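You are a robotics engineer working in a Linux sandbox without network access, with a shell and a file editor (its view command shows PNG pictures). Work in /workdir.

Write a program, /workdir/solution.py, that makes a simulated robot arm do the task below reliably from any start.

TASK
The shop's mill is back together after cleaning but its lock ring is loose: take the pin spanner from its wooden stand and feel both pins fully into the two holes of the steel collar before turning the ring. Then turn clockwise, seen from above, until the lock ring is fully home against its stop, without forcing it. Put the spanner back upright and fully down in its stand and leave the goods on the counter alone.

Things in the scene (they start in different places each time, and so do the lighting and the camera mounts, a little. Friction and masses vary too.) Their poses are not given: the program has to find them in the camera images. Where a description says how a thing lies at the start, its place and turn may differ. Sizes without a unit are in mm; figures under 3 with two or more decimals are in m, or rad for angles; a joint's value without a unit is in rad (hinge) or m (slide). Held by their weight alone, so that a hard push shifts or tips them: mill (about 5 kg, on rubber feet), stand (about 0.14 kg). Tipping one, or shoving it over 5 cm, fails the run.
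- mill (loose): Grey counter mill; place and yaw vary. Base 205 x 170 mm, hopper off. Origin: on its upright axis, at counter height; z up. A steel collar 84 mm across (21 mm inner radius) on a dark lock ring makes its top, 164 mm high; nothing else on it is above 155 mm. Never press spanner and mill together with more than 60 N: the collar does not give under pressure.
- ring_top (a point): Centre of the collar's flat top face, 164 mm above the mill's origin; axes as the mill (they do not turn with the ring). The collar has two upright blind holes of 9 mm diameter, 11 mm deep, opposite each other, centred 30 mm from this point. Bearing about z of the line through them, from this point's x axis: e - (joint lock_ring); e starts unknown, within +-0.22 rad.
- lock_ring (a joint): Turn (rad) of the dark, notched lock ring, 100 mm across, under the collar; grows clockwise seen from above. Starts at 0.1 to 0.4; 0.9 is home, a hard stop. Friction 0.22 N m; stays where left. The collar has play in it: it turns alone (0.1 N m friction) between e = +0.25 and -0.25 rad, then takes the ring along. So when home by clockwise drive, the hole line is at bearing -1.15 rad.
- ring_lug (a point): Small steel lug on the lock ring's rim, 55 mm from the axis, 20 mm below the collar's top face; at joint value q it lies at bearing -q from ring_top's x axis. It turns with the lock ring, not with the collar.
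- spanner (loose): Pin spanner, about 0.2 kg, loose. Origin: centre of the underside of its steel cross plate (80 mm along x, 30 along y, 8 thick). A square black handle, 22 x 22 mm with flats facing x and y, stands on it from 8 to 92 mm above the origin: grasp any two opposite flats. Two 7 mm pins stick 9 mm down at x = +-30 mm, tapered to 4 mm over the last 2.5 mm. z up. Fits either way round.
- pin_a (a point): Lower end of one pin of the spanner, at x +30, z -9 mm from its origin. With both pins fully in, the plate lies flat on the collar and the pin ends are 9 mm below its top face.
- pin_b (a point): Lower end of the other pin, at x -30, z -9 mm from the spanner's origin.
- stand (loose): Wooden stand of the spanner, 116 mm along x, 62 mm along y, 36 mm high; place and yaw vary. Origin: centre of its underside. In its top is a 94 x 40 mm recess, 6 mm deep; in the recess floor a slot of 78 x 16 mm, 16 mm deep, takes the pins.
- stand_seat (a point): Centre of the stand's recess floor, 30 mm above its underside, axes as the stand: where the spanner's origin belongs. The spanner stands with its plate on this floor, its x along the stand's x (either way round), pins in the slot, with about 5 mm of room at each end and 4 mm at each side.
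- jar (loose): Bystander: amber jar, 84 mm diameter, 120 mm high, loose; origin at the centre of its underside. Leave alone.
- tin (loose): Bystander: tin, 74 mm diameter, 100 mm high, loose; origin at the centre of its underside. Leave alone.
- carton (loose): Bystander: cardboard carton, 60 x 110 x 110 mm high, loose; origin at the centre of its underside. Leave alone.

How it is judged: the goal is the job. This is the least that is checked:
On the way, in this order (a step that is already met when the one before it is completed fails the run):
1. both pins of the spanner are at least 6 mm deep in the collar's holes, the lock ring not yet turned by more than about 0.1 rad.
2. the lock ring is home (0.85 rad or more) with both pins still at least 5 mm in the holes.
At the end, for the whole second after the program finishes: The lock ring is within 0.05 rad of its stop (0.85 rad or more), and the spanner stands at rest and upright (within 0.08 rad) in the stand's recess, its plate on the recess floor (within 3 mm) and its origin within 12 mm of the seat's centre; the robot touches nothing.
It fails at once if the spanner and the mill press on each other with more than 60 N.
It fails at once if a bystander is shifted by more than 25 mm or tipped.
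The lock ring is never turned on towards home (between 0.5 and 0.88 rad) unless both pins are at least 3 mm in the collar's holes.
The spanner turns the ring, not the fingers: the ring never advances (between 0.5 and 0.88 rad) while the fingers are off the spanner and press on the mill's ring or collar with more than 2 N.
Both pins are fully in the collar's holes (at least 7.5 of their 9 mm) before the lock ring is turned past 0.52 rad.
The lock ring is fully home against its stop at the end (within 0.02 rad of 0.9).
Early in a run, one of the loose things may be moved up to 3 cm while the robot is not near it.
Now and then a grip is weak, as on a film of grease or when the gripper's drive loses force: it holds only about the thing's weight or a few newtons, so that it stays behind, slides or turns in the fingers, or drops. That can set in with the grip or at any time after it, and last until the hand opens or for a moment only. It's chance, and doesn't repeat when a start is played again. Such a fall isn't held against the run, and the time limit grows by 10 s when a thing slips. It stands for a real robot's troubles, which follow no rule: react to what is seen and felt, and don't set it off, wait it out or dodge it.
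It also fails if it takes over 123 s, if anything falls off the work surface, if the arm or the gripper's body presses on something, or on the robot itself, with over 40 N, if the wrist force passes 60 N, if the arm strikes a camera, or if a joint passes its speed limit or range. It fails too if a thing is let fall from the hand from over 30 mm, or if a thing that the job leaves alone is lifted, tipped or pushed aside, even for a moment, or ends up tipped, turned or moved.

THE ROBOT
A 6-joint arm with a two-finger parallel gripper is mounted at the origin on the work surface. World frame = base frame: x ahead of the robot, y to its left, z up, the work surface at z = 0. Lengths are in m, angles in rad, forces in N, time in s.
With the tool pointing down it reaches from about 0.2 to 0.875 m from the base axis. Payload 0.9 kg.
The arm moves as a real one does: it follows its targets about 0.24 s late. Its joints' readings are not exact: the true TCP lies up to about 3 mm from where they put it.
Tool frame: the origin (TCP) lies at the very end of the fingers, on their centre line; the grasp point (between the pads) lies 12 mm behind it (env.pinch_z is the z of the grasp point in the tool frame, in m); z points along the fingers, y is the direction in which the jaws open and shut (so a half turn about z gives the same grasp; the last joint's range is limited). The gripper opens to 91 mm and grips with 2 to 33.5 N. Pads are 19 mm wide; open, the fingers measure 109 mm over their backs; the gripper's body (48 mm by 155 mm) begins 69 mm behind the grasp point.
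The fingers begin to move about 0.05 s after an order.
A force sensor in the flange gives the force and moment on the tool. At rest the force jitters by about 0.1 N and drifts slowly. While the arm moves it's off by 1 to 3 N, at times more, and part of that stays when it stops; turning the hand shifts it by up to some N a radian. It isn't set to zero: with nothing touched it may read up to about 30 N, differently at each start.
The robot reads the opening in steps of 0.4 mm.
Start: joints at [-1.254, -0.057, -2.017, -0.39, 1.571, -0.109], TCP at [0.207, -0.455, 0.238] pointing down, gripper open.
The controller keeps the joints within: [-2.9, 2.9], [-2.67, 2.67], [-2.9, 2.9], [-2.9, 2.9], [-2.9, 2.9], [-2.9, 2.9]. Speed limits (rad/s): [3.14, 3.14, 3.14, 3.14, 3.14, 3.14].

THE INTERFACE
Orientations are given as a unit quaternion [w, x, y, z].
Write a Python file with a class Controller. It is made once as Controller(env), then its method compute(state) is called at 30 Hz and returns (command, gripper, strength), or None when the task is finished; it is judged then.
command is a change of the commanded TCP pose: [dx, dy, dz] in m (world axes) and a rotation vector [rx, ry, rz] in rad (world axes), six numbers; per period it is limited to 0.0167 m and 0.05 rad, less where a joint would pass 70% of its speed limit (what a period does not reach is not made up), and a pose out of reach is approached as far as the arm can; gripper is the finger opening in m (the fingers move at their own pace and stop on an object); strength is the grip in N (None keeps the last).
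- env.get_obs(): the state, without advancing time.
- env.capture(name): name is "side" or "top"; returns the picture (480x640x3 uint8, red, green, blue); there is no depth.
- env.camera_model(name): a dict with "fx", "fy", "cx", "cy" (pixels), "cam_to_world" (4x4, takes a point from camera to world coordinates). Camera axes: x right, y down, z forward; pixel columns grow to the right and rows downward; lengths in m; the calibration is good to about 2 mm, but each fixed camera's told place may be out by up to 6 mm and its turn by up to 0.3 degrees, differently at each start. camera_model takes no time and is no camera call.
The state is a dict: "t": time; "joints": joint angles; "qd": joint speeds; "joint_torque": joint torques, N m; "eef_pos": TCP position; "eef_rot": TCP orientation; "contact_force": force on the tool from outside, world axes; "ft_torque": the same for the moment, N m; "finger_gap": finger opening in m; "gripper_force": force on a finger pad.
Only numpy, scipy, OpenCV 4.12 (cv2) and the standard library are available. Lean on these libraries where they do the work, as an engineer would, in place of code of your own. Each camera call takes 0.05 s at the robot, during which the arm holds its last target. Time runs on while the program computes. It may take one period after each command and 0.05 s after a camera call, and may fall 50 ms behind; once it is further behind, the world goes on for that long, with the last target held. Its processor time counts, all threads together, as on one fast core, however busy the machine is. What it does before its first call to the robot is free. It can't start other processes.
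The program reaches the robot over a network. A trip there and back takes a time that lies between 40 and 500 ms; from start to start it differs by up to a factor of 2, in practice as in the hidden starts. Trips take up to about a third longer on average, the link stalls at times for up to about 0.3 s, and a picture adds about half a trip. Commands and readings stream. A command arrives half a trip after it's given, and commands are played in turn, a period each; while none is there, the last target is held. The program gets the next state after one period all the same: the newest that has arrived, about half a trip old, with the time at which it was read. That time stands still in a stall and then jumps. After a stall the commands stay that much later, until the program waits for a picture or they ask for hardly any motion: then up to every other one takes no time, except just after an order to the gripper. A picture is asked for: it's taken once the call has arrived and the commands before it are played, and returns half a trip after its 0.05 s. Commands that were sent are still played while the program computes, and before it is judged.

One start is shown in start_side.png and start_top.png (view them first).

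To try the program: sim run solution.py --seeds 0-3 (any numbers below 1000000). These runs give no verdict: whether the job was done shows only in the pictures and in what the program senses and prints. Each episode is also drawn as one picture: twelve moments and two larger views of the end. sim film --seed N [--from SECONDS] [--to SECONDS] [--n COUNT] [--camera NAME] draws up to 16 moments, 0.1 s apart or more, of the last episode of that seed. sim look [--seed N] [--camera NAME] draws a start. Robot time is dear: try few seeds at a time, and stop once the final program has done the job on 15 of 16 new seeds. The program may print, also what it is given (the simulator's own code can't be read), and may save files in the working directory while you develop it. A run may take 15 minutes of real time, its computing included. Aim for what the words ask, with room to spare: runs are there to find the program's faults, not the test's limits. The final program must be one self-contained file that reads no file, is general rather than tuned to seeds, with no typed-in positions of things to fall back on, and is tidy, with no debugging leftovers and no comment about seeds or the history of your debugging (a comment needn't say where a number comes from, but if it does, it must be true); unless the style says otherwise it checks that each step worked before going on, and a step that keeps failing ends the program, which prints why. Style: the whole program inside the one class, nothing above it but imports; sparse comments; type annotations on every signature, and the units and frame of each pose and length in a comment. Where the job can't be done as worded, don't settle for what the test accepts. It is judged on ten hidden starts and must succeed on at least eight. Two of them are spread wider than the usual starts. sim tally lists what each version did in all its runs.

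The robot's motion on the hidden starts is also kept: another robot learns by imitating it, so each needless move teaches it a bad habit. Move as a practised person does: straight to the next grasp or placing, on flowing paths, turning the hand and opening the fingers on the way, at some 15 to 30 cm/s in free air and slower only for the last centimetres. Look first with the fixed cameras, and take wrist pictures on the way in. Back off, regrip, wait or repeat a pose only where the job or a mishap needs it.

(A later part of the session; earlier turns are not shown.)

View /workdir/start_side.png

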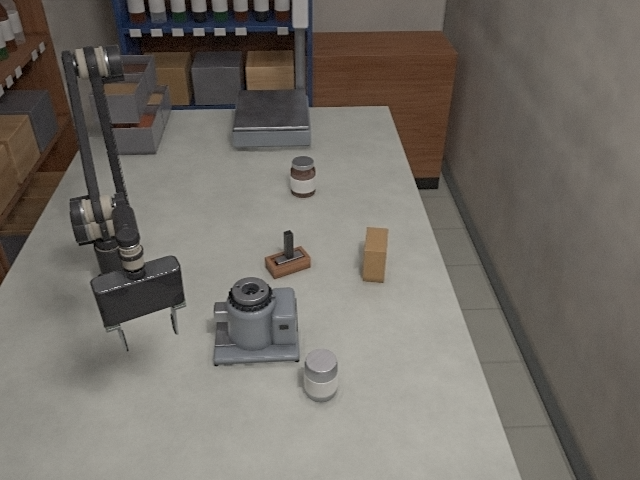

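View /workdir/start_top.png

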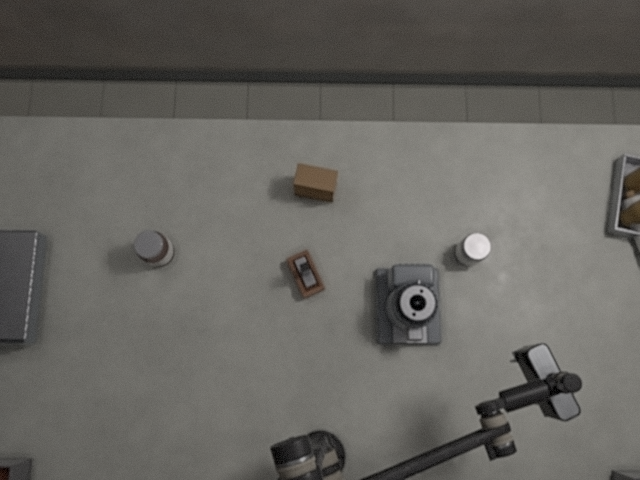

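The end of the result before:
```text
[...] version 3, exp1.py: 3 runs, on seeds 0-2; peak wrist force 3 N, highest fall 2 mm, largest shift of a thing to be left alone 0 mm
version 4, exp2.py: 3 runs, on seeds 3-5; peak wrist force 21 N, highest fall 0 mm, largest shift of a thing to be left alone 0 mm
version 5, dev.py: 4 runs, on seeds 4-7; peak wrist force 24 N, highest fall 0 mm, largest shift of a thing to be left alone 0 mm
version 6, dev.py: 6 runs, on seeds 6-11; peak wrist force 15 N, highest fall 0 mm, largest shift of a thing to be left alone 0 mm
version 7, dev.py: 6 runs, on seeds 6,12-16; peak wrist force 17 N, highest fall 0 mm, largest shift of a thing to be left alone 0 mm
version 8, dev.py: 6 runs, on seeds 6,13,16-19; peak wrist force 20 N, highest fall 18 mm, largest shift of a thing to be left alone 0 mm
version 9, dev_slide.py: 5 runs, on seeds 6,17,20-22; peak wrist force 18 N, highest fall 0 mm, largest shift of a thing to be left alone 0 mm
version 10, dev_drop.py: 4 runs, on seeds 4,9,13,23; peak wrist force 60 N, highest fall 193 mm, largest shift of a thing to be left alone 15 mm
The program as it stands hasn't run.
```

```bash
cd /workdir && sed -n 274,595p solution.py
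```

View /workdir/start_top.png

View /workdir/start_side.png

```text
                    self.note('stop', yaws[-1] - self.home)
                    self.collar[2] = yaws[-1] + 0.03
                    self.rested = np.r_[self.collar[:2], self.COLLAR_Z], self._yaw(self.collar[2])
                    for self.yaw in np.linspace(self.yaw, self.collar[2], 6):
                        yield from self._hold()
                    return near
                if yaws[-1] < self.home - 0.2:
                    return False
            yield from self._regrip(self.COLLAR_Z)
        return False

    def _put_back(self) -> Steps:
        self.note('back')
        for attempt in range(3):
            if attempt:
                yield from self._step_aside(self.SEAT_Z)
                self.stand = self._find_stand(self._picture("top"), self.stand)[0]
                self.stand_side = self._see_stand_side(self._picture("side"), self.stand_side)
            self.spot = np.r_[self.stand[:2] - self.stand_shift, self.SEAT_Z + self.HOVER]
            yaws = self.stand[2] + np.array([0.0, np.pi])
            self.yaw = yaws[np.argmin([self._twist(self.spot, self._yaw(yaw) * self.held[1].inv()) for yaw in yaws])]
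            yield from self._carry(self.COLLAR_Z + 0.08)
            yield from self._wait(12)
            side = self._picture("side")
            self._check_arrived()
            _, seen = self._follow_stand(side)
            hidden = self._placed(self._stand_shape()[:1], np.r_[self.stand[:2] + seen, 0], self._yaw(self.stand[2]))
            _, nudge = self._check_held(side, self.stand_shift + seen, hidden)
            self.spot = np.r_[self.stand[:2] - self.stand_shift + nudge, self.SEAT_Z + 0.012]
            yield from self._carry(speed=0.1)
            self.note('place')
            touch, _ = yield from self._press(self.SEAT_Z)
            if touch < self.SEAT_Z + 0.005:
                yield from self._let_go()
                return
        raise self.Failed("the spanner does not go down into its stand")

    def _let_go(self) -> Steps:
        self.held, self.rested, self.opening = None, None, self.OPEN
        for _ in range(2 * self.RATE):
            yield from self._step(np.r_[self.pos[:2], min(self.pos[2] + 0.0004, self._hand()[0][2])], self.rot)
            if self.state["finger_gap"] > 0.023:
                return (yield from self._fly(self.pos + self.rot.apply([0, 0, 0.08]), self.rot, speed=0.2))
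        raise self.Failed("the fingers do not open")

    def _step_aside(self, level: float) -> Steps:
        """Carries the spanner up from this height (m) and out of the top camera's way."""
        self.note('aside')
        yield from self._lift(level + 0.025)
        self.spot = np.r_[self.parked[0][:2], self.COLLAR_Z + 0.08]
        yield from self._carry(self.spot[2])

    def _look_again(self) -> Steps:
        """Returns the pose (top frame) of the spanner, wherever it has come to rest."""
        self.note('look')
        self.held, self.opening = None, self.OPEN
        if self.rested and self._stands_at(self._picture("side"), self.rested[0]):
            return self.rested
        yield from self._fly(*self.parked, max(self.pos[2], self.COLLAR_Z + 0.13))
        yield from self._wait(8)
        views = {name: self._picture(name) for name in ("top", "side")}
        self.stand, spanner = self._find_stand(views["top"], self.stand)
        self.stand_side = self._see_stand_side(views["side"], self.stand_side)
        if spanner and self._stands_at(views["side"], spanner[0]):
            return spanner
        if self._stands_at(views["side"], np.r_[self.collar[:2], self.COLLAR_Z]):
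            return np.r_[self.collar[:2], self.COLLAR_Z], self._yaw(self.collar[2])
        return self._find_fallen(views)

    def _update_mill(self, top: np.ndarray) -> None:
        if self.collar is None:
            found = self._find_mill(self.first["top"])
            if found is None:
                raise self.Failed("the mill's collar is not in view")
            self.collar, self.home = found
            self.collar_side = self._see_collar_side(self.first["side"], np.zeros(2))
        self.collar, self.home = self._find_mill(top) or (self.collar, self.home)

    def _follow_stand(self, side: np.ndarray) -> tuple[np.ndarray, np.ndarray]:
        """Returns how far the stand has been moved, and side minus top at it (xy, m)."""
        seen = self._see_stand_side(side, self.stand_side)
        moved = seen - self.stand_side
        self.note('stand moved?', moved * 1000)
        if np.linalg.norm(moved) < 0.005:
            return np.zeros(2), seen
        self.stand[:2] += moved
        return moved, self.stand_side

    def _check_held(self, side: np.ndarray, shift: np.ndarray, hidden: Solids) -> tuple[bool, np.ndarray]:
        """Takes account of a slip in the fingers; shift is side minus arm (xy, m).

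        Returns whether there was one, and the correction to the aim (xy, m, arm frame).
        """
        across, up = self._see_held(side, shift, hidden)
        self.note('held', across * 1000, up * 1000)
        slipped = abs(up) > 0.0045
        if slipped:
            self.held[0][:] += self.rot.inv().apply([0, 0, up])
        # Least-squares blend with the top camera's aim, which is least sure along the pads (variances in mm2).
        # At a known height, a spanner that looks too high is too far from the side camera.
        pads = self.rot.apply([1, 0, 0])[:2]
        doubt = (6.0 if slipped else 1.5) * np.outer(pads, pads) + 0.7 * np.eye(2)
        sight = np.diag([1.0, 0.0 if slipped else 0.7])
        gain = doubt @ sight @ np.linalg.inv(sight @ doubt @ sight + np.diag([0.3, 1.8]))
        return slipped, -gain @ (across, up)

    def _check_arrived(self) -> None:
        pos, rot = self._hand()
        if np.linalg.norm(pos - self.pos) > 0.015 or (rot * self.rot.inv()).magnitude() > 0.05:
            raise self.Failed("the arm cannot reach its target")

    # Motion

    @staticmethod
    def _yaw(angle: float) -> Rotation:
        return Rotation.from_rotvec([0.0, 0.0, angle])

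    @staticmethod
    def _twist(pos: np.ndarray, rot: Rotation) -> float:
        """Roughly how far the last joint is from mid-range at this hand pose (arm frame)."""
        jaws = rot.apply([0, 1, 0])
        return abs(np.angle(complex(jaws[1], -jaws[0]) / complex(*pos[:2])))

    def _hand(self) -> Pose:
        """The hand as read, arm frame."""
        tool = Rotation.from_quat(self.state["eef_rot"], scalar_first=True)
        return np.array(self.state["eef_pos"]), tool * Rotation.from_rotvec([np.pi, 0.0, 0.0])

    def _spanner(self) -> tuple[np.ndarray, float]:
        """The held spanner's origin and yaw as read, arm frame."""
        pos, rot = self._hand()
        return pos + rot.apply(self.held[0]), self.yaw + (rot * self.rot.inv()).as_rotvec()[2]

    def _hand_for_spot(self) -> Pose:
        rot = self._yaw(self.yaw) * self.held[1].inv()
        return self.spot - rot.apply(self.held[0]), rot

    def _zero(self) -> None:
        self.rest = np.mean(self.wrenches[-4:], axis=0)

    def _step(self, pos: np.ndarray, rot: Rotation) -> Steps:
        """One period's move towards this hand pose (arm frame)."""
        move, turn = pos - self.pos, (rot * self.rot.inv()).as_rotvec()
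        share = 1.0 / max(1.0, np.linalg.norm(move) / 0.012, np.linalg.norm(turn) / 0.048)
        self.pos, self.rot = self.pos + move * share, Rotation.from_rotvec(turn * share) * self.rot
        yield np.r_[move, turn] * share
        if self.held and self.state["finger_gap"] < 0.012:
            raise self.Lost

    def _wait(self, periods: int) -> Steps:
        for _ in range(periods):
            yield from self._step(self.pos, self.rot)

    def _hold(self, give: bool = False) -> Steps:
        if give:
            moment = self.wrenches[-1][3:] - self.rest[3:]
            force = np.array([-moment[1], moment[0]]) / self.SENSOR
            if np.linalg.norm(force) > 0.8:
                self.spot[:2] += (2.0 * (self._spanner()[0] - self.spot)[:2] + 0.0004 * force) / self.RATE
        yield from self._step(*self._hand_for_spot())

    def _fly(self, pos: np.ndarray, rot: Rotation, height: Optional[float] = None, speed: float = 0.28) -> Steps:
        """Moves to a hand pose (arm frame): straight, or in an arch with the TCP at this height (m)."""
        start, facing = self.pos, self.rot
        across = np.linalg.norm((pos - start)[:2])
        if height is None or across < 0.01:
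            path, turned = np.linspace(start, pos, 200), np.linspace(0.0, 1.0, 200)
        else:
            a, b = np.r_[start[:2], max(height, start[2])], np.r_[pos[:2], max(height, pos[2])]
            rise, sink = np.clip([a[2] - start[2] - 0.015, b[2] - pos[2]], 0.0, 0.1)
            along = (b - a) * min(0.12 / across, 0.45)
            points = [start, a - (0, 0, rise), a, a + along, b - along, b, b - (0, 0, sink), pos]
            path = BSpline(np.r_[0, 0, np.linspace(0, 1, 7), 1, 1], np.array(points), 2)(np.linspace(0, 1, 200))
            turned = np.linalg.norm((path - start)[:, :2], axis=1) / across
        turn = (rot * facing.inv()).as_rotvec()
        times = np.maximum(np.linalg.norm(np.diff(path, axis=0), axis=1) / speed,
                           np.abs(np.diff(turned)) * np.linalg.norm(turn) / 1.1)
        times = np.r_[0.0, np.cumsum(times + 1e-9)]
        ramp = np.hanning(int(np.clip(times[-1] * 25, 10, 20)))[1:-1]
        pace = np.convolve(np.ones(int(times[-1] * self.RATE) + 1), ramp)
        for time in np.cumsum(pace) / pace.sum() * times[-1]:
            point = np.array([np.interp(time, times, axis) for axis in path.T])
            yield from self._step(point, Rotation.from_rotvec(turn * np.interp(time, times, turned)) * facing)

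    def _carry(self, height: Optional[float] = None, speed: float = 0.28) -> Steps:
        """Brings the spanner to self.spot and self.yaw; height (m) is that of its origin on the way."""
        pos, rot = self._hand_for_spot()
        yield from self._fly(pos, rot, height and height + pos[2] - self.spot[2], speed)

    def _lift(self, height: float) -> Steps:
        """Raises the spanner's origin to this height (m, arm frame)."""
        yield from self._fly(np.r_[self.pos[:2], height - self.rot.apply(self.held[0])[2]], self.rot, speed=0.1)

    # Shapes: m, in each thing's own frame

    @staticmethod
    def _box(hx: float, hy: float, zs: Sequence[float], radius: float = 0.0,
             at: Sequence[float] = (0, 0)) -> np.ndarray:
        arc = np.linspace(0.0, np.pi / 2, 5 if radius > 0.005 else 3)
        rim = [(at[0] + sx * (hx - radius + radius * np.cos(a)), at[1] + sy * (hy - radius + radius * np.sin(a)))
               for sx in (-1, 1) for sy in (-1, 1) for a in arc]
        return np.array([(x, y, z) for x, y in np.unique(np.round(rim, 6), axis=0) for z in zs])

    def _disc(self, radius: float, zs: Sequence[float], at: Sequence[float] = (0, 0)) -> np.ndarray:
        return self._box(radius, radius, zs, radius, at)

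    def _collar_shape(self) -> Solids:
        z = self.COLLAR_Z
        return [self._disc(0.05, (z - 0.026, z - 0.012)), self._disc(0.0423, (z - 0.012, z)),
                self._disc(0.0423, (z,)), self._disc(0.0212, (z,)),
                self._disc(0.0045, (z,), (0.03, 0)), self._disc(0.0045, (z,), (-0.03, 0))]

    def _stand_shape(self) -> Solids:
        return [self._box(0.058, 0.031, (0.0, 0.036)), self._box(0.058, 0.031, (0.036,)),
                self._box(0.047, 0.02, (0.036,))]

    def _spanner_shape(self) -> Solids:
        return [self._box(0.04, 0.015, (0.0, 0.008)), self._box(0.04, 0.015, (0.008,)),
                self._box(0.011, 0.011, (0.008, 0.092), 0.004), self._box(0.011, 0.011, (0.092,), 0.004)]

    @staticmethod
    def _placed(solids: Solids, pos: Sequence[float], rot: Rotation) -> Solids:
        matrix = rot.as_matrix()
        return [points @ matrix.T + pos for points in solids]

    # Fitting shapes to pictures: points are in the named camera's version of the world

    def _picture(self, name: str) -> np.ndarray:
        image = self.env.capture(name).astype(np.float32)
        self.state = self.env.get_obs()
        return cv2.GaussianBlur(image, (0, 0), 0.6) if name == "side" else image

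    @staticmethod
    def _redness(image: np.ndarray) -> np.ndarray:
        return cv2.GaussianBlur((image[..., 0] - image[..., 2]) / (image.sum(axis=2) + 20), (0, 0), 0.8)

    def _project(self, name: str, points: np.ndarray) -> np.ndarray:
        cam = self.cams[name]
        pose = np.asarray(cam["cam_to_world"])
        local = (points - pose[:3, 3]) @ pose[:3, :3]
        return local[..., :2] / local[..., 2:] * (cam["fx"], cam["fy"]) + (cam["cx"], cam["cy"])

    def _sample(self, name: str, image: np.ndarray, points: np.ndarray) -> np.ndarray:
        return map_coordinates(image, np.moveaxis(self._project(name, points), -1, 0)[::-1], order=1)

    def _plan_view(self, image: np.ndarray, centre: np.ndarray, half: int, step: float) -> np.ndarray:
        """The top picture on a level grid about centre: columns along x, rows along y, step m apart."""
        y, x = np.mgrid[-half:half + 1, -half:half + 1] * step
        uv = self._project("top", np.dstack([x, y, 0 * x]) + centre).astype(np.float32)
        return cv2.remap(image, uv, None, cv2.INTER_LINEAR, borderMode=cv2.BORDER_REPLICATE)

    def _inside(self, name: str, solid: np.ndarray, pixels: np.ndarray) -> np.ndarray:
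        """How far (pixels) each pixel lies inside the solid's outline."""
        uv = self._project(name, solid)
        hull = uv[cv2.convexHull(uv.astype(np.float32), returnPoints=False)[:, 0]]
        normals = (np.roll(hull, -1, axis=0) - hull)[:, ::-1] * (-1, 1)
        normals /= np.linalg.norm(normals, axis=1, keepdims=True) + 1e-9
        return (normals @ pixels.T - (normals * hull).sum(axis=1, keepdims=True)).min(axis=0)

    def _pixels(self, name: str, shown: Solids, margin: float, hidden: Sequence[np.ndarray] = ()) -> np.ndarray:
        uv = self._project(name, np.vstack(shown))
        low = np.clip(uv.min(axis=0) - margin, 0, (639, 479)).astype(int)
        high = np.clip(uv.max(axis=0) + margin + 1, 1, (640, 480)).astype(int)
        pixels = np.mgrid[low[0]:high[0], low[1]:high[1]].reshape(2, -1).T
        pixels = pixels[np.max([self._inside(name, solid, pixels) for solid in shown], axis=0) > -margin]
        for solid in hidden:
            pixels = pixels[self._inside(name, solid, pixels) < -1.5]
        if len(pixels) < 30:
            raise self.Failed(f"the {name} camera cannot see the work")
        return pixels

    def _cover(self, name: str, solids: Solids, pixels: np.ndarray) -> np.ndarray:
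        """The share of each pixel that shows each solid and, last, the background."""
        free, shares = np.ones(len(pixels)), []
        for solid in solids[::-1]:
            shares.append(free * expit(self._inside(name, solid, pixels) / (0.55 if name == "top" else 0.45)))
            free = free - shares[-1]
        return np.column_stack(shares + [free])

    def _misfit(self, name: str, image: np.ndarray, pixels: np.ndarray, tile: int) -> Callable:
        """Residuals of the picture against solids whose colours are free to vary from tile to tile."""
        keys = (pixels // tile) @ (1, 1000)
        pixels = pixels[np.argsort(keys)]
        _, firsts, tiles = np.unique(np.sort(keys), return_index=True, return_inverse=True)
        seen = image[pixels[:, 1], pixels[:, 0]].reshape(len(pixels), -1).astype(float)
        spots = pixels.astype(float)

        def misfit(solids: Controller.Solids) -> np.ndarray:
            cover = self._cover(name, solids, spots)
            eye = np.eye(cover.shape[1])
            rest = seen - cover @ np.linalg.solve(cover.T @ cover + 1e-3 * eye, cover.T @ seen)
            local = np.linalg.solve(np.add.reduceat(cover[:, :, None] * cover[:, None], firsts) + 0.3 * eye,
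                                    np.add.reduceat(cover[:, :, None] * rest[:, None], firsts))
            return np.r_[(rest - np.einsum("pl,plc->pc", cover, local[tiles])).ravel(), 0.27 * local.ravel()]

        return misfit

    def _fit(self, name: str, image: np.ndarray, model: Callable, guess: np.ndarray, pixels: np.ndarray,
             tile: int = 12) -> tuple[np.ndarray, float]:
        """Refines the model's parameters (m; angles as arcs); also gives the share of variance explained."""
        misfit = self._misfit(name, image, pixels, tile)

        def residuals(mm: np.ndarray) -> np.ndarray:
            return misfit(model(guess + (mm - 100.0) / 1000))

        fit = least_squares(residuals, np.full(len(guess), 100.0), loss="soft_l1", f_scale=5.0, diff_step=2e-4,
                            xtol=2e-4, ftol=2e-4, max_nfev=15)
        seen = image[pixels[:, 1], pixels[:, 0]]
        return guess + (fit.x - 100.0) / 1000, 1.0 - fit.fun[:seen.size].var() / seen.var(axis=0).mean()

    # Top camera

    def _see_hand(self, top: np.ndarray, known: Optional[np.ndarray] = None) -> np.ndarray:
        """Top minus arm (xy, m) at the hand, from the dark-rimmed plate on the gripper's body."""
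        pos, rot = self._hand()
        grey = top.mean(axis=2)
        shade = np.log(cv2.GaussianBlur(grey, (0, 0), 0.6) + 10)
        lines = np.minimum(cv2.morphologyEx(shade, cv2.MORPH_BLACKHAT, np.ones((5, 5))), 0.25)
        centre, reach = (np.zeros(2), 25) if known is None else (known, 12)
        plan = self._plan_view(lines, pos + rot.apply([0, 0, self.HAND_TOP]) + np.r_[centre, 0], 85 + reach, 0.001)
        y, x = np.mgrid[-85:86, -85:86] * 0.001
        u, v, _ = np.moveaxis(np.abs(np.dstack([x, y, 0 * x]) @ rot.as_matrix()), 2, 0)
```

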